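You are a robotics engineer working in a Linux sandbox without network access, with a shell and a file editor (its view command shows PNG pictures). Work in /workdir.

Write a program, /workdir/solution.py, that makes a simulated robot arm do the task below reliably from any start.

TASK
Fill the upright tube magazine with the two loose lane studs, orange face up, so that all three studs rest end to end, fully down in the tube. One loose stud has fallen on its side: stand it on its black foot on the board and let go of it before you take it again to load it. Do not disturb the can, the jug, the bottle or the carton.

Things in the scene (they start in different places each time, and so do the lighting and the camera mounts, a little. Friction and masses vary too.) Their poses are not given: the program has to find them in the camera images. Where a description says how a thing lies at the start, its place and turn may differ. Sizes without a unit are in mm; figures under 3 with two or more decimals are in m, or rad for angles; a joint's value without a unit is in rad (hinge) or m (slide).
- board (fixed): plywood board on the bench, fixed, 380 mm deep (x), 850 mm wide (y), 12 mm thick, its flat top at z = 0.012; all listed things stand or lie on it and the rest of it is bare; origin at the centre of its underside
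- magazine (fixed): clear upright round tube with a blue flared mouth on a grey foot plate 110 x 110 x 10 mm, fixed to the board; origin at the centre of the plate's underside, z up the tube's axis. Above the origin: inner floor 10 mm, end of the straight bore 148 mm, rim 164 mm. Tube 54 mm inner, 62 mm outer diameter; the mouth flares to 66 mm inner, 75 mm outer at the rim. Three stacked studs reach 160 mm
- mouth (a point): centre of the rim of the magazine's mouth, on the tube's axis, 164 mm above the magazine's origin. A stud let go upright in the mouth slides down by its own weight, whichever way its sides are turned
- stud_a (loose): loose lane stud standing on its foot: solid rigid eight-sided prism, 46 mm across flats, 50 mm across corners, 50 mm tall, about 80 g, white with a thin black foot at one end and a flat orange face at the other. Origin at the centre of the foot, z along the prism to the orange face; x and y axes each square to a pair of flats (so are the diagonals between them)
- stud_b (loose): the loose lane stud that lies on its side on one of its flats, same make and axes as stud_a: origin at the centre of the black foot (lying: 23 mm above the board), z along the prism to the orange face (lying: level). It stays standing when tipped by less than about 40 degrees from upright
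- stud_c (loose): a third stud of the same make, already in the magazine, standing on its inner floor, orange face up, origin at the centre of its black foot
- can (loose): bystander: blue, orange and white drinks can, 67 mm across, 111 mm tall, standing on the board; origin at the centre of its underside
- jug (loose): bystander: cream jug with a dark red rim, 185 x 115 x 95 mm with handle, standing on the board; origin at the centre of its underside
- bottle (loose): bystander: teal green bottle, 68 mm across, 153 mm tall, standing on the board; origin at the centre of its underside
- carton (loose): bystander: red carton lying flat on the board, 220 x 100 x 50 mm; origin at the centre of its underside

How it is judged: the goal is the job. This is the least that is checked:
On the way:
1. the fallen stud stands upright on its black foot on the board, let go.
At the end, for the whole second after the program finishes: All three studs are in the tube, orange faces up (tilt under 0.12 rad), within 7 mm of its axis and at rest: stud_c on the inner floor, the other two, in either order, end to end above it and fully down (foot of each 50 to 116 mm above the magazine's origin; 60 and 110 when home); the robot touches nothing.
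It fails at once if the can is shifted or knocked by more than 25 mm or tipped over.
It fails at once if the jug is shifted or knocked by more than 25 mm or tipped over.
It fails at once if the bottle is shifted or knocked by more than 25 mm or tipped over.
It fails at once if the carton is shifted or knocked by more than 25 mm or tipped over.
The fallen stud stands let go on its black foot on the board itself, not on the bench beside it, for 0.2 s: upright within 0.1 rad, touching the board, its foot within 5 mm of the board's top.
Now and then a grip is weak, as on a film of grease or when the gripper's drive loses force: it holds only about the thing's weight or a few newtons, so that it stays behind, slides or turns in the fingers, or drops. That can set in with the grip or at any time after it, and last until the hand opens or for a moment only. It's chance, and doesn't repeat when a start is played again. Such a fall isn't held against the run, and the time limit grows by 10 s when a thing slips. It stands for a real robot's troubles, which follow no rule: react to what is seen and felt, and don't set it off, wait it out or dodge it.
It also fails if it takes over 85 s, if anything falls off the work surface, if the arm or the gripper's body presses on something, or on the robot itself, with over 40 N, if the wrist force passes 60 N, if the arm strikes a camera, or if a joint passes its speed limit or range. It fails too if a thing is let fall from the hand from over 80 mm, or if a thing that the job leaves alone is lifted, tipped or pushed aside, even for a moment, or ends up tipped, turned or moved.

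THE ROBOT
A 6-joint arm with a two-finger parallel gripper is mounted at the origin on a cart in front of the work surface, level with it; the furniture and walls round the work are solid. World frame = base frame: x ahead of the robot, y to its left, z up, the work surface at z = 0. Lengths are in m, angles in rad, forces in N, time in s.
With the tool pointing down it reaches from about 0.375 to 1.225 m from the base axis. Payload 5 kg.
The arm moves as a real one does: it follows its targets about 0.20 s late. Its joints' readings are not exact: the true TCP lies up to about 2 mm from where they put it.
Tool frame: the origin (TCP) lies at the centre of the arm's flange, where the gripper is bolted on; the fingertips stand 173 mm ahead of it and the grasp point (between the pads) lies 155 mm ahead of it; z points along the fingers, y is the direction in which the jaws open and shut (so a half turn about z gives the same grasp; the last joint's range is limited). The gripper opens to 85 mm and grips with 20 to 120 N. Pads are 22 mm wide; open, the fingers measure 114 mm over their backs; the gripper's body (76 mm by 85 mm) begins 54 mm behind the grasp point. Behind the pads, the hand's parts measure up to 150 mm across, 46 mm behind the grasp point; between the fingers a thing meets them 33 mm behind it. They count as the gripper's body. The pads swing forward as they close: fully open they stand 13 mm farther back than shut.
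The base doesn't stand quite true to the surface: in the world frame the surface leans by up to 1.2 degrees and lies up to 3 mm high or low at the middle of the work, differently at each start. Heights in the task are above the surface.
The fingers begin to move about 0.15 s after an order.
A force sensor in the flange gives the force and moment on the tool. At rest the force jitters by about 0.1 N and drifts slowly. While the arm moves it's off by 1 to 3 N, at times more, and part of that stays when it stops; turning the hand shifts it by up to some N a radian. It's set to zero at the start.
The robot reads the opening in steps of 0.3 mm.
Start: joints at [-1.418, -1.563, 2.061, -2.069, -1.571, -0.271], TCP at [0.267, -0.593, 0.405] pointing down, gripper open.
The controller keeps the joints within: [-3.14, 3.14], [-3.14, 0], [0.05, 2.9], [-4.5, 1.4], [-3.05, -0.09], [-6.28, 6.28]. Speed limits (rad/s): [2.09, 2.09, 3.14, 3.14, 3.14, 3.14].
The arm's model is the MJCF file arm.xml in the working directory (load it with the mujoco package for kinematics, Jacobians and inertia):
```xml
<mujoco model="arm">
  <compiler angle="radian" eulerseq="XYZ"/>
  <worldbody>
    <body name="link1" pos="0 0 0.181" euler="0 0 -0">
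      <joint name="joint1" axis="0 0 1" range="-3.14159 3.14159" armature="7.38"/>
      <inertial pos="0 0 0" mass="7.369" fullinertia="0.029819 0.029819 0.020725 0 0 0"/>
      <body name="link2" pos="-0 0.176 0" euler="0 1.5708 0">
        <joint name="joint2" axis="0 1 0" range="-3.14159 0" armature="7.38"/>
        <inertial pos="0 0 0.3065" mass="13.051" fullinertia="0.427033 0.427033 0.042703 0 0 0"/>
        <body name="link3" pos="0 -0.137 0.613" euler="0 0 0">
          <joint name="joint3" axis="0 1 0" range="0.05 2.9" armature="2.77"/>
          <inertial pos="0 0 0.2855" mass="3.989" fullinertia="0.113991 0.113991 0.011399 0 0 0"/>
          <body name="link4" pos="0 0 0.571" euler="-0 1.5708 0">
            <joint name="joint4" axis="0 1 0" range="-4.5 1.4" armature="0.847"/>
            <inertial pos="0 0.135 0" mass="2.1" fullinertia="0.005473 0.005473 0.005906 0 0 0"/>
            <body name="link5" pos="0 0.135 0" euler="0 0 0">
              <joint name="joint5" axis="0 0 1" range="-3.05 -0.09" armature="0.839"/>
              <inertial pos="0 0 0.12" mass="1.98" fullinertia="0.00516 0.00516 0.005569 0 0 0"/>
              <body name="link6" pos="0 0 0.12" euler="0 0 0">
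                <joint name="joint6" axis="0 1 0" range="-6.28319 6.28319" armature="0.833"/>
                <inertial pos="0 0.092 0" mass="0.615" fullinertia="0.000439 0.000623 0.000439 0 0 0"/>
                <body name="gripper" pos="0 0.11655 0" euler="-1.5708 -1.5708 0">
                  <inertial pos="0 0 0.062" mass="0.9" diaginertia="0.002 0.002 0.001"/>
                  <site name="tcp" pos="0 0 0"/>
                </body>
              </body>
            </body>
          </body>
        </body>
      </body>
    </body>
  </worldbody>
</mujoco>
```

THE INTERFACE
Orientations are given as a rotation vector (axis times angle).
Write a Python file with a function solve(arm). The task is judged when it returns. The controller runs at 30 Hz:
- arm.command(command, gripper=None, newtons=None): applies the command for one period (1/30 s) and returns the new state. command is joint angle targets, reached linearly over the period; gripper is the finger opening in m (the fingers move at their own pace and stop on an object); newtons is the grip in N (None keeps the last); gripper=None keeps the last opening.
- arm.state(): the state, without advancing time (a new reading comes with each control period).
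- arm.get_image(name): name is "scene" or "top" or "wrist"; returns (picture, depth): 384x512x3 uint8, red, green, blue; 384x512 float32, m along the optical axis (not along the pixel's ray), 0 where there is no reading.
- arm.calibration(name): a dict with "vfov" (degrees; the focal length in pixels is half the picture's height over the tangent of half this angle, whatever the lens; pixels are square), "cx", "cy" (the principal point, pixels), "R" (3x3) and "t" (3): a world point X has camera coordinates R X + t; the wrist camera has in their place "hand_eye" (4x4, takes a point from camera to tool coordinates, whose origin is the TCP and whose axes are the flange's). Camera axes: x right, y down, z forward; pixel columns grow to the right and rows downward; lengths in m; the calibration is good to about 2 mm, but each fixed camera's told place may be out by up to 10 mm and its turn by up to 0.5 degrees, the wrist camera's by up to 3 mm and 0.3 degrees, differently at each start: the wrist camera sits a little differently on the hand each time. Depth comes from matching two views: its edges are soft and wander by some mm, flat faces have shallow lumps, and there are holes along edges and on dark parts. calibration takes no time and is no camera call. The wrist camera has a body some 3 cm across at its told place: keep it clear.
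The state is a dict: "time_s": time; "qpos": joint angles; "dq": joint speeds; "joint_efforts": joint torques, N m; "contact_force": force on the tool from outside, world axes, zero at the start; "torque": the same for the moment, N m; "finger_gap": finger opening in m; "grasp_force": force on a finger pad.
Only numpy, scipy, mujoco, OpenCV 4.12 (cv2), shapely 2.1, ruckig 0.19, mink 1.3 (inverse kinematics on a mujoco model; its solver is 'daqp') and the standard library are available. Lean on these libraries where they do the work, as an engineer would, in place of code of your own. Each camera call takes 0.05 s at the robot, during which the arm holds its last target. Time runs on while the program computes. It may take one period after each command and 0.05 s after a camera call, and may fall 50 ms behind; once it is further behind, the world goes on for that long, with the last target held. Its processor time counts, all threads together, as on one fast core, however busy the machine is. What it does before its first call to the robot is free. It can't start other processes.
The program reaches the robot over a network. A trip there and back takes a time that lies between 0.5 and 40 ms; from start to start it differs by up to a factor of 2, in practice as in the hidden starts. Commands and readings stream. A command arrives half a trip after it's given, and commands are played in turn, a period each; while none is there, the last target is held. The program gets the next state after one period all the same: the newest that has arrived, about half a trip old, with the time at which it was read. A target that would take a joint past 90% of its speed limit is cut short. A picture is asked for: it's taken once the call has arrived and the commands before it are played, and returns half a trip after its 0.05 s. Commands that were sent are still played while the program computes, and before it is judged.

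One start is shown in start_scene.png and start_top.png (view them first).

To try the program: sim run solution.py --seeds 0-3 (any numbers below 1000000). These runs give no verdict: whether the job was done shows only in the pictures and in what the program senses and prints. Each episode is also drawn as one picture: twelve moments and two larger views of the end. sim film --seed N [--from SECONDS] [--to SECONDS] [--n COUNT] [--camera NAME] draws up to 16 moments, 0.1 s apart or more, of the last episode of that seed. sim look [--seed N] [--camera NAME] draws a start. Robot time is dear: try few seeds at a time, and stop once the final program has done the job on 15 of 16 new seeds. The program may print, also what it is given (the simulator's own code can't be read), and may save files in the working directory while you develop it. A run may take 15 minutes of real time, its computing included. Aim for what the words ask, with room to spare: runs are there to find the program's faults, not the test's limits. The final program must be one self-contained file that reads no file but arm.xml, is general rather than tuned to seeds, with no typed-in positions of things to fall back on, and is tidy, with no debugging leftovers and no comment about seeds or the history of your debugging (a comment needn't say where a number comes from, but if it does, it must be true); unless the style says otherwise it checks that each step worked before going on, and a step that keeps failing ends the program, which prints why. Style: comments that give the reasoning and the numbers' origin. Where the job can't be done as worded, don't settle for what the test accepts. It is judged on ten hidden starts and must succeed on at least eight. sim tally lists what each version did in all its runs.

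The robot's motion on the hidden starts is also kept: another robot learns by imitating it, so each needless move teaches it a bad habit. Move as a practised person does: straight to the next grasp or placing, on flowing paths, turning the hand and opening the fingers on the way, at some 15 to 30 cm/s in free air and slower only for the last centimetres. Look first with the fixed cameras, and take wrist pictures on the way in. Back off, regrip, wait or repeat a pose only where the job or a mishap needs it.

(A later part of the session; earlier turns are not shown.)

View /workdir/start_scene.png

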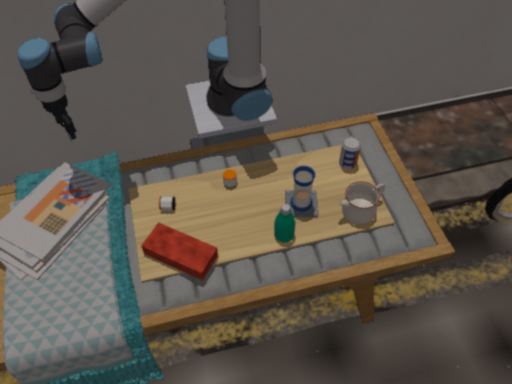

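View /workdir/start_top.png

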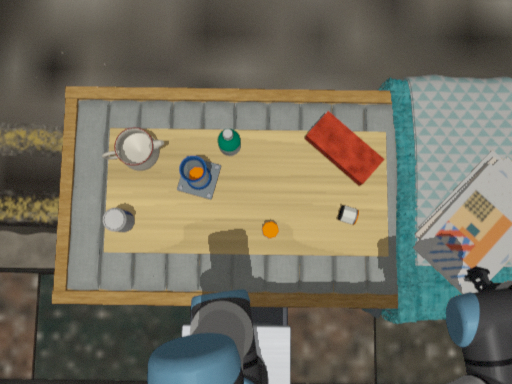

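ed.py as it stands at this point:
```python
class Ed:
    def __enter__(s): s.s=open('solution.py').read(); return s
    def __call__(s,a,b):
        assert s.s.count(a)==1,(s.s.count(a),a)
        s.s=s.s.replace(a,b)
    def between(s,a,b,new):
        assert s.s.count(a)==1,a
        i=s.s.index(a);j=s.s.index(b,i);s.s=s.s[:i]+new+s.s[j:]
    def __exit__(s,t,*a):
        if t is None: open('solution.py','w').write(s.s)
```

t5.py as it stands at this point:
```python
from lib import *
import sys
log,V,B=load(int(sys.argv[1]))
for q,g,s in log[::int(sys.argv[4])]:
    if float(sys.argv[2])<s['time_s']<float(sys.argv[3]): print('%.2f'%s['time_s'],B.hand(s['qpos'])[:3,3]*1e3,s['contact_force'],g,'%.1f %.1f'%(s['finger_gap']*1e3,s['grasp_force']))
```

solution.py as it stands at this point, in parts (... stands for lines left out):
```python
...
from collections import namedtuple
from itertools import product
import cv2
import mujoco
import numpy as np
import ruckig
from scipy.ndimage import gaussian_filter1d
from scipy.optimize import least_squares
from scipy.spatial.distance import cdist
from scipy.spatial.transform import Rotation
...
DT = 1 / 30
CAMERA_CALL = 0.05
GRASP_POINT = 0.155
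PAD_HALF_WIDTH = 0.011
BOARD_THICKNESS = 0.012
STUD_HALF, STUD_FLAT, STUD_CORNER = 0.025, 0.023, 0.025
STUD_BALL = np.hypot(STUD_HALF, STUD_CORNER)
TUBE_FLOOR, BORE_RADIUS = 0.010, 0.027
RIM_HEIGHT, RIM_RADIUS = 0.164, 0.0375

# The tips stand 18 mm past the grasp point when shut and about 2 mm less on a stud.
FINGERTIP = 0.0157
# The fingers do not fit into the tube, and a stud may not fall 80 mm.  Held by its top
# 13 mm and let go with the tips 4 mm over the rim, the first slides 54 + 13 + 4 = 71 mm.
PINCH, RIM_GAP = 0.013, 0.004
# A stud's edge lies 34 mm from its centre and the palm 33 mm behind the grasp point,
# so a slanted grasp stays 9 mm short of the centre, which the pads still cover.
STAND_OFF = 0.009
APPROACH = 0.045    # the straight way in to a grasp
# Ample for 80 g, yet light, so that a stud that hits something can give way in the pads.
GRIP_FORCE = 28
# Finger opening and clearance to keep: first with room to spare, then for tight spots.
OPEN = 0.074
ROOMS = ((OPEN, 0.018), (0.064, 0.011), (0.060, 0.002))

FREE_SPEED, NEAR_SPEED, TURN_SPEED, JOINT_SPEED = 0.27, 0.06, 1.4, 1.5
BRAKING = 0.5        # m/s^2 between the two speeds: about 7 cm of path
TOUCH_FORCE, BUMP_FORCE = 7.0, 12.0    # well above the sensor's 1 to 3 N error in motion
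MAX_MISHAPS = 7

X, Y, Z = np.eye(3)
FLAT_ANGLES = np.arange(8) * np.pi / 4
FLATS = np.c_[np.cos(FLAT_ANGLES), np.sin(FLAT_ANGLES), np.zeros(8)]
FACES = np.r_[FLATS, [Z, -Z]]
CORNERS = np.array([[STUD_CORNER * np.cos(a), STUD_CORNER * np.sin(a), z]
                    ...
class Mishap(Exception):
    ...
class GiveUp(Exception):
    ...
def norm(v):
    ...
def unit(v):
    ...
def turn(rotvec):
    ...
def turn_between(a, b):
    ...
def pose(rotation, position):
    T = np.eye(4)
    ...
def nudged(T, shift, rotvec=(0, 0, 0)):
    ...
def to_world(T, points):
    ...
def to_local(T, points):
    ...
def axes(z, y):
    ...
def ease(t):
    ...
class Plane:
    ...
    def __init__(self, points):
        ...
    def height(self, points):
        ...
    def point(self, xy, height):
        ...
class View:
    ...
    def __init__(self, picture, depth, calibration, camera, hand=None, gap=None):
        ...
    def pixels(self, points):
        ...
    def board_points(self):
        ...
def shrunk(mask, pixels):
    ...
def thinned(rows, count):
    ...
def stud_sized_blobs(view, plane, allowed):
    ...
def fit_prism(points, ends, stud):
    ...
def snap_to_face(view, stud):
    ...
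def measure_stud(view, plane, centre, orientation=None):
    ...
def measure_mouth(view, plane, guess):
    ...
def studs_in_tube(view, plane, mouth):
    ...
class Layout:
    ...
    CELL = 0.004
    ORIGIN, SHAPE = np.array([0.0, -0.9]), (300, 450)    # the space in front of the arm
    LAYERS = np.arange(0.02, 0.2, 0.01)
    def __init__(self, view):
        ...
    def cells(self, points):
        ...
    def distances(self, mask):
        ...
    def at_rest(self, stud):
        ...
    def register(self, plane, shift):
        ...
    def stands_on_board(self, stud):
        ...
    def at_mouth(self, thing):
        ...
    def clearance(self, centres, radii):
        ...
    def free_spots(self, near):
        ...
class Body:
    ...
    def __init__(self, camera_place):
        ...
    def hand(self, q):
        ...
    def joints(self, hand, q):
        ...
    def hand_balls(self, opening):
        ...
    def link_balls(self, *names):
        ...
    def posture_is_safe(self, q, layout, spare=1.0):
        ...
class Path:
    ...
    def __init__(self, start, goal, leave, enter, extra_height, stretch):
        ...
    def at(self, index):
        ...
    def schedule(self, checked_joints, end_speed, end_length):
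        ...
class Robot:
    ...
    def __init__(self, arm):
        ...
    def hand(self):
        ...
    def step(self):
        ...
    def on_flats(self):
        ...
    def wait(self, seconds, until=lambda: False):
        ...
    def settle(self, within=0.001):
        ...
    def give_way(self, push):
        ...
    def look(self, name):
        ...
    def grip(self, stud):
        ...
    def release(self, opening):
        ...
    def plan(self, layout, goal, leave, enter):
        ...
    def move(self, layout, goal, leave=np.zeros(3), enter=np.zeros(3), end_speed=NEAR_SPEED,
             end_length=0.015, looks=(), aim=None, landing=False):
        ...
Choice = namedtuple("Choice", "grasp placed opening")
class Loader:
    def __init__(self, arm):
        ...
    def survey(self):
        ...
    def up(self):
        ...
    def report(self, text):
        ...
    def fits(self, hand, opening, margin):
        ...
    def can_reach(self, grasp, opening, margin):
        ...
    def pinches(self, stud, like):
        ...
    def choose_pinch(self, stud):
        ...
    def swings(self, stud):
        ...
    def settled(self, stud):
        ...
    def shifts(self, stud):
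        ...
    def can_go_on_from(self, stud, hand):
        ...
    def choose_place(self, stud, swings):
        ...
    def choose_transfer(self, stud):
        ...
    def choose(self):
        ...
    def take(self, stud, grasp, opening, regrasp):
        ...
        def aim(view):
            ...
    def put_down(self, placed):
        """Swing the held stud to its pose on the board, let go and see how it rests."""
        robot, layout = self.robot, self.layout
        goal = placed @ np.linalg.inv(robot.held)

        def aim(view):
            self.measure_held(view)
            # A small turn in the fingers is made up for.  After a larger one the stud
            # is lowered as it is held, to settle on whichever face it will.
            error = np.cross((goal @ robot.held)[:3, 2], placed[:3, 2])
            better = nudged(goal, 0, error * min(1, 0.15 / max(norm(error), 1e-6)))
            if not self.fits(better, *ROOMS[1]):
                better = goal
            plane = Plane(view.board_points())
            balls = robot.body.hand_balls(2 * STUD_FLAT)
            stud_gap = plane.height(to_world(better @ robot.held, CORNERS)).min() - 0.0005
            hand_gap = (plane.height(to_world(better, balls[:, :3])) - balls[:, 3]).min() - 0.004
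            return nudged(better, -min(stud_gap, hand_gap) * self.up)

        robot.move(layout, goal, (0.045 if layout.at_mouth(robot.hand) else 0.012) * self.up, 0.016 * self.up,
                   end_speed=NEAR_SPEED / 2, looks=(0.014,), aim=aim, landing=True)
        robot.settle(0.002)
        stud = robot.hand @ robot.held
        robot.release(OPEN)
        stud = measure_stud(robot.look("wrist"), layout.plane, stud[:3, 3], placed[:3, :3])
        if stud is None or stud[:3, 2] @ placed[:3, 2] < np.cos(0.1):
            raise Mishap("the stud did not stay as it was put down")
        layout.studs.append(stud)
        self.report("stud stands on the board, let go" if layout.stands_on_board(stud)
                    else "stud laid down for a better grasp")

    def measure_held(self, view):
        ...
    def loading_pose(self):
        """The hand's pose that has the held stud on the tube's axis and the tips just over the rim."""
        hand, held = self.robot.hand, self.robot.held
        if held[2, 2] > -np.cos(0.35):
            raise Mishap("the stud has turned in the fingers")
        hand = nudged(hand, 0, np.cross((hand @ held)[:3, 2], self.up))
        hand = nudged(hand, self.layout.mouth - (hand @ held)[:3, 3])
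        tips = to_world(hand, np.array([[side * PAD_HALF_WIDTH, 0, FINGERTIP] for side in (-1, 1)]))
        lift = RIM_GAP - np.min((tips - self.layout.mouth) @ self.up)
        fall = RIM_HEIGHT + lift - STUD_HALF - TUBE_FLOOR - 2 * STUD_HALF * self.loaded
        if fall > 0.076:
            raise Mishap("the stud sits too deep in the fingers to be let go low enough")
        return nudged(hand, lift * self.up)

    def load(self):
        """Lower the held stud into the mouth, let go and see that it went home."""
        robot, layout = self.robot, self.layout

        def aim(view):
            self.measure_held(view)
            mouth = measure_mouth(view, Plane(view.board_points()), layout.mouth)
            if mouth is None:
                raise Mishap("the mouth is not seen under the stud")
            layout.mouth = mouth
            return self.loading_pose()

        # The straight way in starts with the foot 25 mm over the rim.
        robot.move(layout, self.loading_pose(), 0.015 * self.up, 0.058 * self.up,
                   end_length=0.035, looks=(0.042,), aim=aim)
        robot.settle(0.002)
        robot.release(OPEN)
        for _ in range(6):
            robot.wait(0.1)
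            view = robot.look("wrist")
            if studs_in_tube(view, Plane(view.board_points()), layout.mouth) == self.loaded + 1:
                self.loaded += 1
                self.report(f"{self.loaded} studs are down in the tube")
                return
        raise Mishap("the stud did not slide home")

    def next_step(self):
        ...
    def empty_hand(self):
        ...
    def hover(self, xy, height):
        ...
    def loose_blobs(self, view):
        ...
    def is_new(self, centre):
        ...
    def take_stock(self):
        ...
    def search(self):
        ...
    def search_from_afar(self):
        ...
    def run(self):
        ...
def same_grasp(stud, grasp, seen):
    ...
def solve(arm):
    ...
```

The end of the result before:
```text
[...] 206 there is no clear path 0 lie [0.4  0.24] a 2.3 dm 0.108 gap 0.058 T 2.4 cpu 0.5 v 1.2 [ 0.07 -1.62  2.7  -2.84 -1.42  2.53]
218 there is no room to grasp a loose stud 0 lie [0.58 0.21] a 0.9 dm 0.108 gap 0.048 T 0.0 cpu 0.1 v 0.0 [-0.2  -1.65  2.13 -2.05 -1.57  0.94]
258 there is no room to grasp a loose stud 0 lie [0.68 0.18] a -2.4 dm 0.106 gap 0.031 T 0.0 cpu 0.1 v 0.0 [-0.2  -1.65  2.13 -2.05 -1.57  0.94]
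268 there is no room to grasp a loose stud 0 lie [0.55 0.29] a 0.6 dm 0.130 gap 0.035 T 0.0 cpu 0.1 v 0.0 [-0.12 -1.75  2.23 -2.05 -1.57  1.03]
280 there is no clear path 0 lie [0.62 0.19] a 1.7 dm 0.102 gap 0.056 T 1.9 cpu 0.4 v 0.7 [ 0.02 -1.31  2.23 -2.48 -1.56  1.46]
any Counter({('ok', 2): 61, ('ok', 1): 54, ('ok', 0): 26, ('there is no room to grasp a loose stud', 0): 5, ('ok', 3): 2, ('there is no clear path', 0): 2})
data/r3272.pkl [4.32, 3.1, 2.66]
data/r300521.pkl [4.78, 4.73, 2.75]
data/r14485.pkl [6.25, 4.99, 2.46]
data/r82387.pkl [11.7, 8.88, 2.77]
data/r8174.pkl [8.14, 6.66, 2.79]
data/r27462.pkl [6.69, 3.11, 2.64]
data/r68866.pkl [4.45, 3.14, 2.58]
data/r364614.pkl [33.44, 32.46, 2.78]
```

```bash
cd /workdir; python - <<'E'
from ed import Ed
with Ed() as r:
    r("    def fits(self, hand, opening, margin):","    def fits(self, hand, opening, margin, spare=1.0):")
    r("body.joints(hand, self.robot.q), self.layout))","body.joints(hand, self.robot.q), self.layout, spare))")
    r("self.fits(better, opening, 0)]","self.fits(better, opening, 0, spare=0.6)]")
    r("self.fits(better, *ROOMS[1]):","self.fits(better, *ROOMS[1], spare=0.6):")
    r("for stud in studs if stud is not None]","for stud in studs\n                      if stud is not None and abs(self.plane.height(stud[:3, 3]) - STUD_FLAT) < 0.012]")
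E
cat > fault2.py <<'E'

_solve2=solve
def solve(arm):
    ch=Loader.choose;first=[1]
    def c(self):
        if first and self.loaded==2:
            first.pop();stud=self.layout.studs.pop();r=self.robot
            g=min((w for w in self.shifts(stud) if self.can_reach(w[1],*ROOMS[0])),key=lambda w:w[0])[1]
            self.take(stud,g,OPEN,lambda s:[same_grasp(stud,g,s)])
            r.move(self.layout,pose(r.hand[:3,:3],self.layout.mouth+.028*Z),.015*Z,.04*Z);r.settle();r.release(OPEN);raise Mishap('TEST laid in mouth')
        s,k=ch(self);print('   choose',s[:3,3]*1e3,s[:3,2]*100,k.grasp[:3,1:3].T.ravel(),k.opening);return s,k
    Loader.choose=c
    m=Robot.move
    def mv(self,*a,aim=None,**k):
        return m(self,*a,aim=(lambda v:nudged(aim(v),-.006*Z)) if k.get('landing') else aim,**k)
    Robot.move=mv
    _solve2(arm)
E
cat solution.py devtail.py fault2.py > devf.py; sim run devf.py --seeds 2,8
```

```text
seed 2: ran (31.88 s, 0.57 s of it while the program computed)
  peaks (forces smoothed over 0.04 s; joint_speed as a share of its limit): {'wrist_N': 52.82, 'joint_speed': 0.44}
  printed:
       choose [ 554.9 -144.1   36.2] [ -0.7  -1.5 100. ] [-0.7 -0.7 -0.   0.   0.  -1. ] 0.074
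          2.6 aim [-7.8 -1.9 -3.2] [-0.2 -0.  18.6] dist 101
          3.0 aim [-9.5 -4.1 -2.9] [-0.2 -0.1 18.8] dist 40
          5.8 aim [-2.7  0.3  1. ] [-0.2 -0.2 -0. ] dist 58 held [ 0.3  0.4 27.1] [   0.3    0.2 -100. ]
      7.3 s: 2 studs are down in the tube
          8.8 aim [0.  1.9 1. ] [-0.2  1.2  2.5] dist 106
          9.2 aim [0.1 1.7 1.2] [ 0.6 -0.   2. ] dist 42
     12.6 s: TEST laid in mouth; looking again
       choose [591.2 102.8 187.1] [ 45.9 -88.4   8.7] [ 0.5 -0.9  0.1  0.  -0.1 -1. ] 0.064
          13.8 aim [-0.  -0.1  0. ] [ 0.3 -0.3 -0.3] dist 47
          15.5 aim [ 0.6 -4.8 -0. ] [ 0.6  0.4 -0.7] dist 40
          18.4 aim [-0.  -0.  -3.4] [-0.7 -0.4 -0.2] dist 25 held [-0.5  3.5 23.3] [  0.2 100.    1.4]
     19.4 s: stud laid down for a better grasp
       choose [563.1 -19.9  33.7] [ 46.2 -88.7  -2.3] [-0.9 -0.5 -0.  -0.3  0.6 -0.7] 0.074
          21.1 aim [-0.8  3.7  2.2] [-0.9  0.4 -1.2] dist 65
          21.6 aim [-0.9  4.6  1.7] [-1.1  0.4 -0.3] dist 40
          24.3 aim [ 0.   0.  -6.5] [-0.2 -0.  -0. ] dist 26 held [-0.3  0.3  8.4] [ 71.4   0.1 -70.1]
     25.3 s: stud stands on the board, let go
       choose [533.2 -50.1  33.7] [ -0.2  -1.8 100. ] [-0.9 -0.5 -0.   0.   0.  -1. ] 0.074
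          28.5 aim [2.  0.1 0.9] [-0.2  0.1  0. ] dist 64 held [-1.7  0.2 26.1] [   0.6    0.3 -100. ]
     30.0 s: 3 studs are down in the tube
     30.6 s: the magazine is full
    log 68866
seed 8: stopped at 24.39 s: the force at the wrist passed 60 N (24.39 s, 0.38 s of it while the program computed)
  peaks (forces smoothed over 0.04 s; joint_speed as a share of its limit): {'wrist_N': 61.16, 'joint_speed': 0.36}
  printed:
       choose [ 484.  -324.1   40.3] [  0.9   0.1 100. ] [-0.7 -0.7  0.  -0.  -0.  -1. ] 0.074
          1.9 aim [ 2.9  6.9 -4.2] [-0.1 -0.  -4.7] dist 106
          2.3 aim [ 1.9  5.5 -1.9] [-0.1 -0.  -4.1] dist 41
          5.7 aim [-3.4 -1.9  2.1] [-0.2 -0.1  0. ] dist 61 held [ 0.2 -1.  28.3] [   0.5   -0.1 -100. ]
      7.2 s: 2 studs are down in the tube
          8.9 aim [-1.4 -6.6  0.1] [ 0.6 -0.1 -2.3] dist 106
          9.3 aim [-1.5 -5.6  1. ] [ 0.6 -0.3 -2.2] dist 40
     13.2 s: TEST laid in mouth; looking again
       choose [495.5 113.1 186.5] [-33.4 -94.2   1.2] [-0.3 -0.9  0.  -0.  -0.  -1. ] 0.074
          14.4 aim [-0.   0.2  0.1] [-0.4  0.  -0.7] dist 46
          14.9 aim [ 0.2  0.3 -0. ] [-0.1  0.1 -0.5] dist 37
          17.9 aim [ 0.   0.  -2.8] [-0.3  0.1  0.4] dist 25 held [-0.2 -3.1 22.9] [ -0.7 100.    0.5]
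     18.9 s: stud laid down for a better grasp
       choose [525.3  -8.1  35.1] [-32.4 -94.6  -0.8] [-0.9  0.3  0.   0.2  0.7 -0.7] 0.074
          20.6 aim [2.3 1.1 1.3] [-0.5  1.5 -0.1] dist 65
          21.1 aim [2.1 0.7 1.1] [-0.8  0.2  0.1] dist 40
          23.8 aim [ 0.   0.  -3.5] [-0.   0.2 -0. ] dist 24 held [-0.  -1.2  9.5] [ 71.3   0.2 -70.1]
    log 93512
seed 2 drawn, picture: /workdir/pics/film_29_2.png
seed 8 drawn, picture: /workdir/pics/film_29_8.png
2 run
```

```bash
cd /workdir; sed -i "s/s\['contact_force'\],g/'%.1f'%(B.hand(q)[2,3]*1e3),s['contact_force'],g/" t5.py; python t5.py 93512 23.6 24.5 1; echo; python t5.py 68866 24.5 25.3 1
```

```text
23.62 [528.2 -32.   65.2] 56.0 [-1.1  9.7  1. ] 0.0 45.3 30.6
23.66 [528.5 -32.3  63.7] 55.0 [0.3 9.9 1.5] 0.0 45.3 30.6
23.78 [529.4 -33.   58.5] 53.1 [ 0.8 10.1  0.8] 0.0 45.3 30.6
23.82 [529.5 -33.1  57.6] 50.4 [0.6 9.2 0.9] 0.0 45.3 30.6
23.85 [529.6 -33.1  56.8] 48.5 [-1.1  9.5  0.4] 0.0 45.3 30.6
23.88 [529.6 -33.2  56.1] 47.5 [-0.6  9.4  1.5] 0.0 45.3 30.6
23.92 [529.8 -33.2  55.2] 46.5 [-0.9  9.3  1.9] 0.0 45.3 30.6
23.95 [529.9 -33.3  54. ] 45.5 [-0.7  9.1  2.1] 0.0 45.3 30.6
23.98 [529.9 -33.3  52.7] 44.6 [-0.9  9.1  1.5] 0.0 45.3 30.6
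24.02 [529.8 -33.3  51.4] 43.6 [-0.8  8.8  1.6] 0.0 45.3 30.6
24.05 [529.9 -33.3  50.1] 42.6 [-0.7  8.9  1.1] 0.0 45.3 30.6
24.08 [529.8 -33.4  48.9] 41.6 [-1.2  8.8  1.7] 0.0 45.3 30.6
24.12 [529.8 -33.4  47.7] 40.7 [-0.6  9.1  1.6] 0.0 45.3 30.6
24.15 [529.8 -33.4  46.6] 39.9 [-1.   9.   1.8] 0.0 45.3 30.6
24.18 [529.8 -33.4  45.6] 39.2 [-1.1  9.1  1.7] 0.0 45.3 30.6
24.22 [529.8 -33.4  44.5] 38.7 [-0.8  9.6  1.7] 0.0 45.3 30.6
24.25 [529.8 -33.4  43.5] 38.4 [-0.6 11.5  3.7] 0.0 45.3 31.0
24.28 [530.  -33.5  43. ] 38.2 [-10.9  17.9  47.1] 0.0 45.3 34.2
24.32 [530.2 -33.7  42.8] 43.0 [-19.9  24.8  76.7] 0.0 45.3 36.5
24.35 [530.5 -33.7  42.4] 43.0 [-11.2  15.8  58.6] 0.074 45.3 34.8

24.53 [530.3 -44.4  51.9] 41.8 [-0.7  0.5  1.5] 0.0 45.3 31.1
24.57 [530.2 -44.4  50.1] 40.8 [-0.1  0.4  0.6] 0.0 45.3 31.1
24.60 [530.2 -44.4  48.4] 39.8 [-0.3  1.   0.5] 0.0 45.3 31.1
24.63 [530.2 -44.4  46.8] 38.8 [-0.4  0.7 -0. ] 0.0 45.3 31.1
24.67 [530.1 -44.4  45.3] 37.8 [-0.6  0.1  0.1] 0.0 45.3 31.1
24.70 [530.1 -44.4  44. ] 36.9 [-0.6  0.2 -0.5] 0.0 45.3 31.1
24.73 [530.1 -44.4  42.7] 36.1 [-0.5  0.3 -0.5] 0.0 45.3 31.1
24.77 [530.1 -44.4  41.5] 35.4 [-0.6  1.3  0. ] 0.0 45.3 31.1
24.80 [530.1 -44.3  40.4] 34.9 [-0.4  1.3 -0. ] 0.0 45.3 31.1
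24.83 [530.2 -44.5  39.6] 34.6 [-6.7  3.9 29.8] 0.0 45.3 33.8
24.87 [530.5 -44.7  39.4] 39.6 [-9.5  4.9 42.7] 0.0 45.3 35.0
24.90 [530.9 -44.9  39.3] 39.6 [-16.1  10.9  59.9] 0.074 45.3 37.1
24.93 [531.  -45.   39.1] 39.6 [-15.3  10.4  57.9] 0.074 45.3 37.0
24.97 [531.  -45.   39.3] 39.6 [-9.8  5.  42.7] 0.074 45.3 35.2
25.00 [531.  -45.   39.4] 39.6 [-3.4 -1.8 27.3] 0.074 45.3 33.2
25.03 [531.  -44.9  39.5] 39.6 [ 0.3 -5.1 17.1] 0.074 45.3 32.0
25.07 [530.8 -44.7  39.3] 39.6 [-1.5  1.3  0.6] 0.074 47.9 0.0
25.10 [530.5 -44.5  39.1] 39.6 [-0.4  1.   1.1] 0.074 52.5 0.0
25.13 [530.3 -44.5  39.1] 39.6 [-0.3  1.   1.4] 0.074 57.4 0.0
25.17 [530.3 -44.5  39.2] 39.6 [-0.1  0.9  1.1] 0.074 62.3 0.0
25.20 [530.2 -44.5  39.3] 39.6 [-0.4  1.1  0.9] 0.074 66.9 0.0
25.23 [530.2 -44.5  39.4] 39.6 [-0.2  1.1  1.2] 0.074 71.8 0.0
```

```bash
cd /workdir; python - <<'E'
from ed import Ed
with Ed() as r:
    r("end_speed=NEAR_SPEED / 2, looks=(0.014,), aim=aim","end_speed=TOUCH_SPEED, end_length=0.008, looks=(0.016,), aim=aim")
    r("BRAKING = 0.5        # m/s^2 between the two speeds: about 7 cm of path","TOUCH_SPEED = 0.012    # the stiff, lagging arm meets the board with about 2 N per mm/s\nBRAKING = 0.5    # m/s^2: from free to near speed in about 7 cm")
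    r("tips 4 mm over the rim, the first slides 54 + 13 + 4 = 71 mm","tips 5 mm over the rim, the first slides 54 + 13 + 5 = 72 mm")
    r("0.013, 0.004","0.013, 0.005")
    r("fall > 0.076","fall > 0.077")
    r("foot 25 mm over","foot 26 mm over")
    r('''        robot.settle(0.002)
        stud = robot.hand''','''        robot.settle(0.0015)
        stud = robot.hand''')
E
sed -i 's/first=\[1\]/first=[]/' fault2.py; cat solution.py devtail.py fault2.py > devf.py; sim run devf.py --seeds 8; sed -n '/^class Robot/,$p' solution.py
```

```text
seed 8: ran (20.27 s, 0.3 s of it while the program computed)
  peaks (forces smoothed over 0.04 s; joint_speed as a share of its limit): {'wrist_N': 29.97, 'joint_speed': 0.38}
  printed:
       choose [ 484.  -324.1   40.3] [  0.9   0.1 100. ] [-0.7 -0.7  0.  -0.  -0.  -1. ] 0.074
          1.9 aim [ 3.   7.  -4.1] [-0.1  0.  -3.7] dist 106
          2.3 aim [ 2.1  5.6 -1.9] [-0.   0.  -3.2] dist 41
          5.7 aim [-3.5 -2.5  2.1] [ 0.2 -0.  -0. ] dist 61 held [ 0.  -1.1 28.3] [  -0.4    0.2 -100. ]
      7.3 s: 2 studs are down in the tube
       choose [ 554.  -144.2   33.3] [-31.  -95.1   0.4] [-1.   0.3  0.   0.2  0.8 -0.6] 0.074
          9.2 aim [ 1.3 -4.5  0.6] [ 0.8  0.6 -1.6] dist 83
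          9.6 aim [ 0.7 -3.5  1.8] [-0.1 -0.1 -1.2] dist 39
          12.2 aim [ 0.   0.  -4.5] [-0.2 -0.2  0. ] dist 27 held [-0.7 -1.   8.5] [ 60.4  -0.5 -79.7]
     13.5 s: stud stands on the board, let go
       choose [ 556.1 -144.    36.7] [  0.2   0.5 100. ] [-0.9  0.3  0.  -0.  -0.  -1. ] 0.074
          16.8 aim [1.9 1.  0.1] [-0.6 -0.2  0. ] dist 60 held [ 0.8 -1.1 27.2] [   0.8    0.1 -100. ]
     18.3 s: 3 studs are down in the tube
     18.9 s: the magazine is full
    log 93512
seed 8 drawn, picture: /workdir/pics/film_30_8.png
1 run
class Robot:
    """Commands, pictures and guarded moves."""

    def __init__(self, arm):
        self.arm = arm
        self.hand_eye = nudged(np.array(arm.calibration("wrist")["hand_eye"]), -GRASP_POINT * Z)
        self.body = Body(self.hand_eye[:3, 3])
        self.state = arm.state()
        self.q = np.array(self.state["qpos"])
        self.opening = self.state["finger_gap"]
        self.held = None    # the held stud's pose in the hand frame

    @property
    def hand(self):
        """The commanded pose."""
        return self.body.hand(self.q)

    def step(self):
        self.state = self.arm.command(self.q, self.opening, GRIP_FORCE)
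        if self.held is not None and not self.on_flats():
            # Open at once, or the fingers would wedge on the stud's edges.
            self.opening, self.held = OPEN, None
            raise Mishap("the stud slipped out of the fingers")

    def on_flats(self):
        return 2 * STUD_FLAT - 0.004 < self.state["finger_gap"] < 2 * STUD_CORNER + 0.003

    def wait(self, seconds, until=lambda: False):
        for _ in range(round(seconds / DT)):
            self.step()
            if until():
                return True
        return False

    def settle(self, within=0.001):
        self.wait(0.6, lambda: norm((self.body.hand(self.state["qpos"]) - self.hand)[:3, 3]) < within)

    def give_way(self, push):
        """Take back the motion still owed to the lag, if it would go against the push."""
        if (self.hand - self.body.hand(self.state["qpos"]))[:3, 3] @ push < 0:
            self.q = np.array(self.state["qpos"])

    def look(self, name):
        calibration, before = self.arm.calibration(name), self.arm.state()
        picture, depth = self.arm.get_image(name)
        after = self.state = self.arm.state()
        if name != "wrist":
            return View(picture, depth, calibration, np.linalg.inv(pose(calibration["R"], calibration["t"])))
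        # The arm may be moving: the picture is one camera call older than the state after it.
        age = CAMERA_CALL / max(after["time_s"] - before["time_s"], CAMERA_CALL)
        hand = self.body.hand(age * before["qpos"] + (1 - age) * after["qpos"])
        return View(picture, depth, calibration, hand @ self.hand_eye, hand, after["finger_gap"])

    def grip(self, stud):
        """Close on a stud, and once more if the grip feels weak."""
        for _ in range(2):
            self.opening = 0.0
            if self.wait(0.8, lambda: self.state["grasp_force"] > 0.7 * GRIP_FORCE and self.on_flats()):
                self.held = np.linalg.inv(self.hand) @ stud
                return
            self.release(ROOMS[-1][0])
        raise Mishap("the fingers got no firm hold of the stud")

    def release(self, opening):
        self.opening, self.held = opening, None
        if not self.wait(1.5, lambda: self.state["finger_gap"] > opening - 0.004):
            raise Mishap("the fingers did not open")

    def plan(self, layout, goal, leave, enter):
        """The lowest arc that clears everything, and the joints along it."""
        balls = self.body.hand_balls(max(self.opening, 2 * STUD_FLAT))
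        if self.held is not None:
            balls = np.r_[balls, np.c_[to_world(self.held, CORNERS), np.full(len(CORNERS), 0.003)]]
        for margin, stretch, extra_height in product((0.025, 0.008), (0, 0.1), (0, 0.03, 0.06, 0.1, 0.15, 0.22)):
            path = Path(self.hand, goal, leave, enter, extra_height, stretch)
            hands = [path.at(index) for index in path.checks]
            gaps = np.array([layout.clearance(to_world(hand, balls[:, :3]), balls[:, 3]) for hand in hands])
            # The arc's ends are as tight as the job makes them; between them it keeps the margin.
            gone = path.gone[path.checks]
            wanted = np.minimum(min(gaps[0], 0.015) + 0.1 * (gone - gone[0]),
                                min(gaps[-1], 0.015) + 0.1 * (gone[-1] - gone)) - 0.004
            if np.any(gaps < np.minimum(wanted, margin)):
                continue
            joints = [self.q]
            for hand in hands:
                joints.append(self.body.joints(hand, joints[-1]))
                if not self.body.posture_is_safe(joints[-1], layout, spare=0.45):
                    break
            else:
                return path, np.array(joints[1:])
        raise Mishap("there is no clear path")

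    def move(self, layout, goal, leave=np.zeros(3), enter=np.zeros(3), end_speed=NEAR_SPEED,
             end_length=0.015, looks=(), aim=None, landing=False):
        """Go to goal in one sweep.

        When the way left falls below each distance in looks, aim gets a wrist view and
        returns a better goal, into which the rest of the path is blended.  A landing
        ends early if the held stud meets the board.
        """
        path, joints = self.plan(layout, goal, leave, enter)
        schedule = path.schedule(joints, end_speed, end_length)
        ticks = np.arange(len(schedule))
        lefts = np.interp(schedule, np.arange(len(path.left)), path.left)
        looks = list(looks)
        old = new = offset = np.zeros(6)
        tick, blend, blend_ticks, pace = 0.0, 1.0, 1.0, 1.0
        free_force = self.state["contact_force"]
        while tick < ticks[-1] or blend < 1:
            tick = min(tick + (pace if blend < 1 else 1), ticks[-1])
            blend += 1 / blend_ticks
            offset = old + (new - old) * ease(blend)
            q = self.body.joints(nudged(path.at(np.interp(tick, ticks, schedule)), offset[:3], offset[3:]), self.q)
            if q is None:
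                raise Mishap("the corrected goal is out of reach")
            self.q = q
            self.step()
            # The sensor's zero wanders as the hand moves and turns, so it is tracked slowly.
            # It is taken afresh until lift-off, as gripping presses the stud on the board.
            if self.held is not None and tick * DT < 0.4:
                free_force = self.state["contact_force"]
            push = self.state["contact_force"] - free_force
            free_force = free_force + 0.05 * push
            left = np.interp(tick, ticks, lefts)
            if landing and not looks and push[2] > TOUCH_FORCE:
                self.give_way(push)
                return
            if norm(push) > BUMP_FORCE:
                self.give_way(push)
                raise Mishap("the hand met resistance")
            if looks and left < looks[0]:
                looks = [distance for distance in looks if distance <= left]
                try:
                    better = aim(self.look("wrist"))
                except Mishap:
                    self.settle()    # the lagging hand may have hidden the target
                    better = aim(self.look("wrist"))
                old, new = offset, np.r_[better[:3, 3] - goal[:3, 3], turn_between(goal, better)]
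                # Corrections are gentle, and done with a third of the way still to go.
                blend = 0.0
                blend_ticks = max(0.1, norm((new - old)[:3]) / 0.05, norm((new - old)[3:]) / 1.0) / DT
                pace = min(1.0, max(np.sum(lefts > left / 3) - tick, 0) / blend_ticks)


# ---------------------------------------------------------------- the job

# placed is the stud's next pose on the board, or None if it goes into the tube.
Choice = namedtuple("Choice", "grasp placed opening")


class Loader:
    def __init__(self, arm):
        self.robot = Robot(arm)
        self.home = self.robot.hand
        self.loaded = 1
        self.layout = self.survey()

    def survey(self):
        for _ in range(3):
            try:
                return Layout(self.robot.look("top"))
            except Mishap as mishap:
                reason = str(mishap)
        raise GiveUp(reason)

    @property
    def up(self):
        return self.layout.plane.up

    def report(self, text):
        print(f"{self.robot.state['time_s']:5.1f} s: {text}")

    # Choosing grasps and places

    def fits(self, hand, opening, margin, spare=1.0):
        body = self.robot.body
        balls = body.hand_balls(opening)
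        return (self.layout.clearance(to_world(hand, balls[:, :3]), balls[:, 3]) > margin
                and body.posture_is_safe(body.joints(hand, self.robot.q), self.layout, spare))

    def can_reach(self, grasp, opening, margin):
        return all(self.fits(nudged(grasp, -back * grasp[:3, 2]), opening, margin) for back in (0, APPROACH))

    def pinches(self, stud, like):
        """The eight grasps on the top of an upright stud, those turned least from like first."""
        position = stud[:3, 3] + (STUD_HALF - PINCH + FINGERTIP) * self.up
        grasps = [pose(axes(-self.up, stud[:3, :3] @ flat), position) for flat in FLATS]
        return sorted(grasps, key=lambda grasp: norm(turn_between(like, grasp)))

    def choose_pinch(self, stud):
        for opening, margin in ROOMS:
            for grasp in self.pinches(stud, self.robot.hand):
                if self.can_reach(grasp, opening, margin):
                    return Choice(grasp, None, opening)
        return None

    def swings(self, stud):
        """Grasps from which a swing about the level jaw axis stands the stud up.

        A stud on its head can only be laid on its side.  Yields cost, grasp and the stud's
        orientation afterwards.  The hand shares the swing between its lean at the grasp and
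        its lean at the placing; past about 66 degrees it would come too near the board.
        """
        pitch = np.pi / 2 if stud[:3, 2] @ self.up < -0.35 else 0
        jaws = FLATS @ stud[:3, :3].T
        slopes = np.abs(jaws @ self.up)
        for jaw in jaws[slopes < slopes.min() + 0.1]:
            level = unit(jaw - jaw @ self.up * self.up)
            above = unit(self.up - jaw @ self.up * jaw)
            now = np.arctan2(np.cross(above, stud[:3, 2]) @ jaw, above @ stud[:3, 2])
            swing = np.copysign(pitch, now) - now
            for uneven in np.radians([0, 8, -8, 15, -15, 21, -21]):
                rotation = turn((uneven - swing / 2) * jaw) @ axes(-above, jaw)
                grasp = pose(rotation, stud[:3, 3] - STAND_OFF * rotation[:, 2])
                after = turn((uneven + swing / 2) * level) @ axes(-self.up, level)
                # With the camera on the orange side, the held stud is measured best.
                blind = rotation[:, 0] @ stud[:3, 2] < 0
                cost = 0.4 * norm(turn_between(self.robot.hand, grasp)) + 2 * abs(uneven) + blind
                yield cost, grasp, after @ rotation.T @ stud[:3, :3]

    def settled(self, stud):
        """The nearest orientation in which the stud rests on a face."""
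        normal = max(FACES @ stud[:3, :3].T, key=lambda face: face @ self.up)
        return Rotation.align_vectors([self.up], [normal])[0].as_matrix() @ stud[:3, :3]

    def shifts(self, stud):
        """Like swings, but any grasp that will merely lift the stud out of a tight spot."""
        orientation = self.settled(stud)
        for jaw in FACES @ stud[:3, :3].T:
            if abs(jaw @ self.up) > 0.4:
                continue
            above = unit(self.up - jaw @ self.up * jaw)
            # A lying stud's flats reach only 9.5 mm above its centre, too low for shallow grasps.
            low_flats = abs(jaw @ stud[:3, 2]) < 0.5 and abs(self.up @ stud[:3, 2]) < 0.5
            for lean in np.radians([0, 15, -15, 30, -30, 45, -45, 55, -55]):
                rotation = turn(lean * jaw) @ axes(-above, jaw)
                for stand_off in (STAND_OFF, 0.014 if low_flats else 0.022):
                    grasp = pose(rotation, stud[:3, 3] - stand_off * rotation[:, 2])
                    cost = 0.4 * norm(turn_between(self.robot.hand, grasp)) + abs(lean) + 50 * stand_off
                    yield cost, grasp, orientation

    def can_go_on_from(self, stud, hand):
        """Whether a stud put down like this leaves good room for its next grasp."""
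        if stud[:3, 2] @ self.up > 0.7:
            return self.fits(self.pinches(stud, hand)[0], *ROOMS[0])
        # The two most upright grasps alone will not do: they lean farthest at the placing.
        return sum(self.can_reach(grasp, *ROOMS[0]) for _, grasp, _ in self.swings(stud)) > 2

    def choose_place(self, stud, swings):
        """Of these swings, the grasp and the stud's pose on the board that cost least motion."""
        spots = self.layout.free_spots(stud[:3, 3])[:60]
        distances = norm(spots - stud[:2, 3])
        options = [(cost + 0.7 * abs(yaw) + 9 * distance, grasp, orientation, yaw, spot)
                   for cost, grasp, orientation in swings
                   for yaw in np.radians([0, 25, -25, 50, -50, 80, -80, 120, -120, 160, -160])
                   for spot, distance in zip(spots, distances)]
        for _, grasp, orientation, yaw, spot in sorted(options, key=lambda option: option[0])[:2500]:
            height = -np.min(CORNERS @ orientation.T @ self.up)
            placed = pose(turn(yaw * self.up) @ orientation, self.layout.plane.point(spot, height))
            hand = placed @ np.linalg.inv(stud) @ grasp
            if self.fits(hand, *ROOMS[0]) and self.can_go_on_from(placed, hand):
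                return grasp, placed
        return None

    def choose_transfer(self, stud):
        """Stand the stud up if one swing can; if not, put it where the next one can."""
        roomy, snug, tight = ROOMS
        for kind, (opening, margin) in ((self.swings, roomy), (self.swings, snug), (self.shifts, roomy),
                                        (self.shifts, snug), (self.shifts, tight)):
            found = self.choose_place(stud, [way for way in kind(stud) if self.can_reach(way[1], opening, margin)])
            if found is not None:
                return Choice(*found, opening)
        return None

    def choose(self):
        """The next stud, taken off the list, and what to do with it.

        A stud caught in the mouth blocks all loading.  Otherwise a standing stud goes
        first, which makes room for turning the other.
        """
        layout = self.layout
        studs = layout.studs
        caught = [stud for stud in studs if layout.at_mouth(stud)]
        for stud in caught or sorted(studs, key=layout.stands_on_board, reverse=True):
            layout.studs = [other for other in studs if other is not stud]
            choice = (layout.stands_on_board(stud) and self.choose_pinch(stud)) or self.choose_transfer(stud)
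            if choice:
                return stud, choice
        raise Mishap("there is no room to grasp a loose stud")

    # Steps

    def take(self, stud, grasp, opening, regrasp):
        """Grasp a stud; regrasp lists the grasps for its pose as the wrist camera sees it."""
        robot, layout = self.robot, self.layout

        def aim(view):
            nonlocal stud, grasp
            plane = layout.plane if layout.registered else Plane(view.board_points())
            centre = plane.point(stud[:3, 3], layout.plane.height(stud[:3, 3]))
            seen = measure_stud(view, plane, centre, stud[:3, :3])
            if seen is None or seen[:3, 2] @ stud[:3, 2] < np.cos(0.5):
                raise Mishap("the stud does not lie as expected")
            if not layout.registered:
                layout.register(plane, seen[:2, 3] - stud[:2, 3])
            clear = [better for better in regrasp(seen) if self.fits(better, opening, 0, spare=0.6)]
            if not clear:
                raise Mishap("seen from close by, the grasp has no room")
            stud, grasp = seen, min(clear, key=lambda better: norm(turn_between(grasp, better)))
            return grasp

        robot.opening = opening
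        hand = robot.hand
        if norm(hand[:3, 3] - stud[:3, 3]) < 0.02 and hand[:3, 1] @ grasp[:3, 1] > np.cos(0.3):
            # The open fingers are astride the stud just put down: they swing about it.
            robot.move(layout, grasp)
        else:
            # Only a hand that is down among things has to back out before it travels.
            beside_stud = norm(hand[:3, 3] - stud[:3, 3]) < 0.05
            leave = -hand[:3, 2] * (0.05 if beside_stud else 0.015 if layout.at_mouth(hand) else 0)
            robot.move(layout, grasp, leave, -APPROACH * grasp[:3, 2], looks=(0.065, 0.02), aim=aim)
        robot.grip(stud)

    def put_down(self, placed):
        """Swing the held stud to its pose on the board, let go and see how it rests."""
        robot, layout = self.robot, self.layout
        goal = placed @ np.linalg.inv(robot.held)

        def aim(view):
            self.measure_held(view)
            # A small turn in the fingers is made up for.  After a larger one the stud
            # is lowered as it is held, to settle on whichever face it will.
            error = np.cross((goal @ robot.held)[:3, 2], placed[:3, 2])
            better = nudged(goal, 0, error * min(1, 0.15 / max(norm(error), 1e-6)))
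            if not self.fits(better, *ROOMS[1], spare=0.6):
                better = goal
            plane = Plane(view.board_points())
            balls = robot.body.hand_balls(2 * STUD_FLAT)
            stud_gap = plane.height(to_world(better @ robot.held, CORNERS)).min() - 0.0005
            hand_gap = (plane.height(to_world(better, balls[:, :3])) - balls[:, 3]).min() - 0.004
            return nudged(better, -min(stud_gap, hand_gap) * self.up)

        robot.move(layout, goal, (0.045 if layout.at_mouth(robot.hand) else 0.012) * self.up, 0.016 * self.up,
                   end_speed=TOUCH_SPEED, end_length=0.008, looks=(0.016,), aim=aim, landing=True)
        robot.settle(0.0015)
        stud = robot.hand @ robot.held
        robot.release(OPEN)
        stud = measure_stud(robot.look("wrist"), layout.plane, stud[:3, 3], placed[:3, :3])
        if stud is None or stud[:3, 2] @ placed[:3, 2] < np.cos(0.1):
            raise Mishap("the stud did not stay as it was put down")
        layout.studs.append(stud)
        self.report("stud stands on the board, let go" if layout.stands_on_board(stud)
                    else "stud laid down for a better grasp")

    def measure_held(self, view):
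        expected = view.hand @ self.robot.held
        stud = measure_stud(view, self.layout.plane, expected[:3, 3], expected[:3, :3])
        if stud is None:
            stud = measure_stud(view, self.layout.plane, expected[:3, 3])
        if stud is None:
            raise Mishap("the stud is not seen in the fingers")
        self.robot.held = np.linalg.inv(view.hand) @ stud

    def loading_pose(self):
        """The hand's pose that has the held stud on the tube's axis and the tips just over the rim."""
        hand, held = self.robot.hand, self.robot.held
        if held[2, 2] > -np.cos(0.35):
            raise Mishap("the stud has turned in the fingers")
        hand = nudged(hand, 0, np.cross((hand @ held)[:3, 2], self.up))
        hand = nudged(hand, self.layout.mouth - (hand @ held)[:3, 3])
        tips = to_world(hand, np.array([[side * PAD_HALF_WIDTH, 0, FINGERTIP] for side in (-1, 1)]))
        lift = RIM_GAP - np.min((tips - self.layout.mouth) @ self.up)
        fall = RIM_HEIGHT + lift - STUD_HALF - TUBE_FLOOR - 2 * STUD_HALF * self.loaded
        if fall > 0.077:
            raise Mishap("the stud sits too deep in the fingers to be let go low enough")
        return nudged(hand, lift * self.up)

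    def load(self):
        """Lower the held stud into the mouth, let go and see that it went home."""
        robot, layout = self.robot, self.layout

        def aim(view):
            self.measure_held(view)
            mouth = measure_mouth(view, Plane(view.board_points()), layout.mouth)
            if mouth is None:
                raise Mishap("the mouth is not seen under the stud")
            layout.mouth = mouth
            return self.loading_pose()

        # The straight way in starts with the foot 26 mm over the rim.
        robot.move(layout, self.loading_pose(), 0.015 * self.up, 0.058 * self.up,
                   end_length=0.035, looks=(0.042,), aim=aim)
        robot.settle(0.002)
        robot.release(OPEN)
        for _ in range(6):
            robot.wait(0.1)
            view = robot.look("wrist")
            if studs_in_tube(view, Plane(view.board_points()), layout.mouth) == self.loaded + 1:
                self.loaded += 1
                self.report(f"{self.loaded} studs are down in the tube")
                return
        raise Mishap("the stud did not slide home")

    def next_step(self):
        stud, (grasp, placed, opening) = self.choose()
        if placed is None:
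            self.take(stud, grasp, opening, lambda seen: self.pinches(seen, grasp)[:2])
            self.load()
        else:
            self.take(stud, grasp, opening, lambda seen: [same_grasp(stud, grasp, seen)])
            self.put_down(placed)

    # Recovering

    def empty_hand(self):
        """Put down a stud that is still held; it is let go only where it cannot fall."""
        robot = self.robot
        robot.settle()
        if robot.held is not None:
            stud = robot.hand @ robot.held
            if self.layout.plane.height(to_world(stud, CORNERS)).min() > 0.012:
                choice = self.choose_place(stud, [(0, robot.hand, self.settled(stud))])
                if choice is None:
                    raise GiveUp("there is no place to put the held stud down")
                self.put_down(choice[1])
        if robot.opening == 0:
            robot.release(ROOMS[1][0])

    def hover(self, xy, height):
        """Bring the hand, pointing down, to where its camera overlooks a place."""
        robot, layout, hand = self.robot, self.layout, self.robot.hand
        goal = pose(axes(-self.up, hand[:3, 1]), layout.plane.point(xy, height))
        for _ in range(6):
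            if self.fits(goal, *ROOMS[0]):
                break
            goal = nudged(goal, 0.025 * self.up)
        low = layout.plane.height(hand[:3, 3]) < 0.07 or layout.at_mouth(hand)
        robot.move(layout, goal, -hand[:3, 2] * (0.04 if low else 0), end_speed=FREE_SPEED / 2)
        robot.opening = OPEN
        robot.settle()

    def loose_blobs(self, view):
        """Rough centres of stud-sized things that the map does not hold."""
        layout, points = self.layout, view.points
        cells, plane = layout.cells(points), Plane(view.board_points())
        unknown = ((layout.gaps[..., 0][cells] > 0.008) & (layout.inset[cells] > -0.15)
                   & (norm(points[..., :2] - layout.mouth[:2]) > RIM_RADIUS) & (plane.height(points) < 0.09))
        return [layout.plane.point(centre, plane.height(centre))
                for centre in stud_sized_blobs(view, plane, unknown)]

    def is_new(self, centre):
        return all(norm(centre - stud[:3, 3]) > 0.035 for stud in self.layout.studs)

    def take_stock(self):
        """Add what the wrist camera sees from here; tell whether all three studs are known."""
        layout, view = self.layout, self.robot.look("wrist")
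        centres = self.loose_blobs(view)
        if norm(view.hand[:2, 3] - layout.mouth[:2]) < 0.03:
            count = studs_in_tube(view, Plane(view.board_points()), layout.mouth)
            if count is not None and count <= 3:
                self.loaded = count
            heights = layout.plane.height(view.points[view.valid & (norm(view.points - layout.mouth) < 0.05)])
            if np.sum(heights > RIM_HEIGHT + 0.008) > 300:    # a stud is caught in the mouth
                centres.append(layout.mouth + 0.01 * self.up)
        for centre in filter(self.is_new, centres):
            stud = measure_stud(view, layout.plane, centre)
            if stud is not None and self.is_new(stud[:3, 3]):
                layout.studs.append(stud)
        return self.loaded + len(layout.studs) >= 3

    def search(self):
        """Find the studs afresh, moving no more than it takes to see them all."""
        robot, layout = self.robot, self.layout
        position = robot.hand[:3, 3]
        if layout.plane.height(position) < 0.1:
            self.hover(position, 0.12)
        elif layout.at_mouth(robot.hand):
            self.hover(layout.mouth, RIM_HEIGHT + 0.08)
        else:
            robot.wait(0.5)    # a dropped stud has to come to rest
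        # A stud near the mishap may have been knocked; one far from it is still known.
        layout.studs = [stud for stud in layout.studs if norm(stud[:2, 3] - position[:2]) > 0.15]
        if self.take_stock() or self.search_from_afar():
            return
        self.hover(layout.mouth, RIM_HEIGHT + 0.08)
        if self.take_stock():
            return
        robot.move(layout, self.home, end_speed=FREE_SPEED / 2)    # out of the fixed cameras' way
        robot.settle()
        if not self.search_from_afar():
            raise Mishap("a stud is neither loose in view nor orange face up in the tube")

    def search_from_afar(self):
        """Take a close look at each new stud that the fixed cameras show."""
        centres = [centre for name in ("top", "scene") for centre in self.loose_blobs(self.robot.look(name))]
        for centre in filter(self.is_new, centres):
            self.hover(centre, 0.14)
            if self.take_stock():
                return True
        return False

    def run(self):
        mishaps, in_order = 0, True
        while self.loaded < 3:
            try:
                if in_order and self.layout.studs:
                    self.next_step()
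                else:
                    self.empty_hand()
                    self.search()
                    in_order = True
            except Mishap as mishap:
                mishaps, in_order = mishaps + 1, False
                if mishaps > MAX_MISHAPS:
                    raise GiveUp(f"too many mishaps, the last: {mishap}") from None
                self.report(f"{mishap}; looking again")
        if self.layout.at_mouth(self.robot.hand):
            self.robot.move(self.layout, nudged(self.robot.hand, 0.04 * self.up), end_speed=FREE_SPEED / 2)
        self.report("the magazine is full")


def same_grasp(stud, grasp, seen):
    """The grasp carried over to a better measured pose of the stud, on the nearest pair of flats."""
    relative = np.linalg.inv(stud) @ grasp
    return min((seen @ pose(turn(angle * Z), 0) @ relative for angle in FLAT_ANGLES),
               key=lambda moved: norm(turn_between(grasp, moved)))


def solve(arm):
    try:
        Loader(arm).run()
    except (GiveUp, Mishap) as reason:
        print(f"Stopped: {reason}")
```

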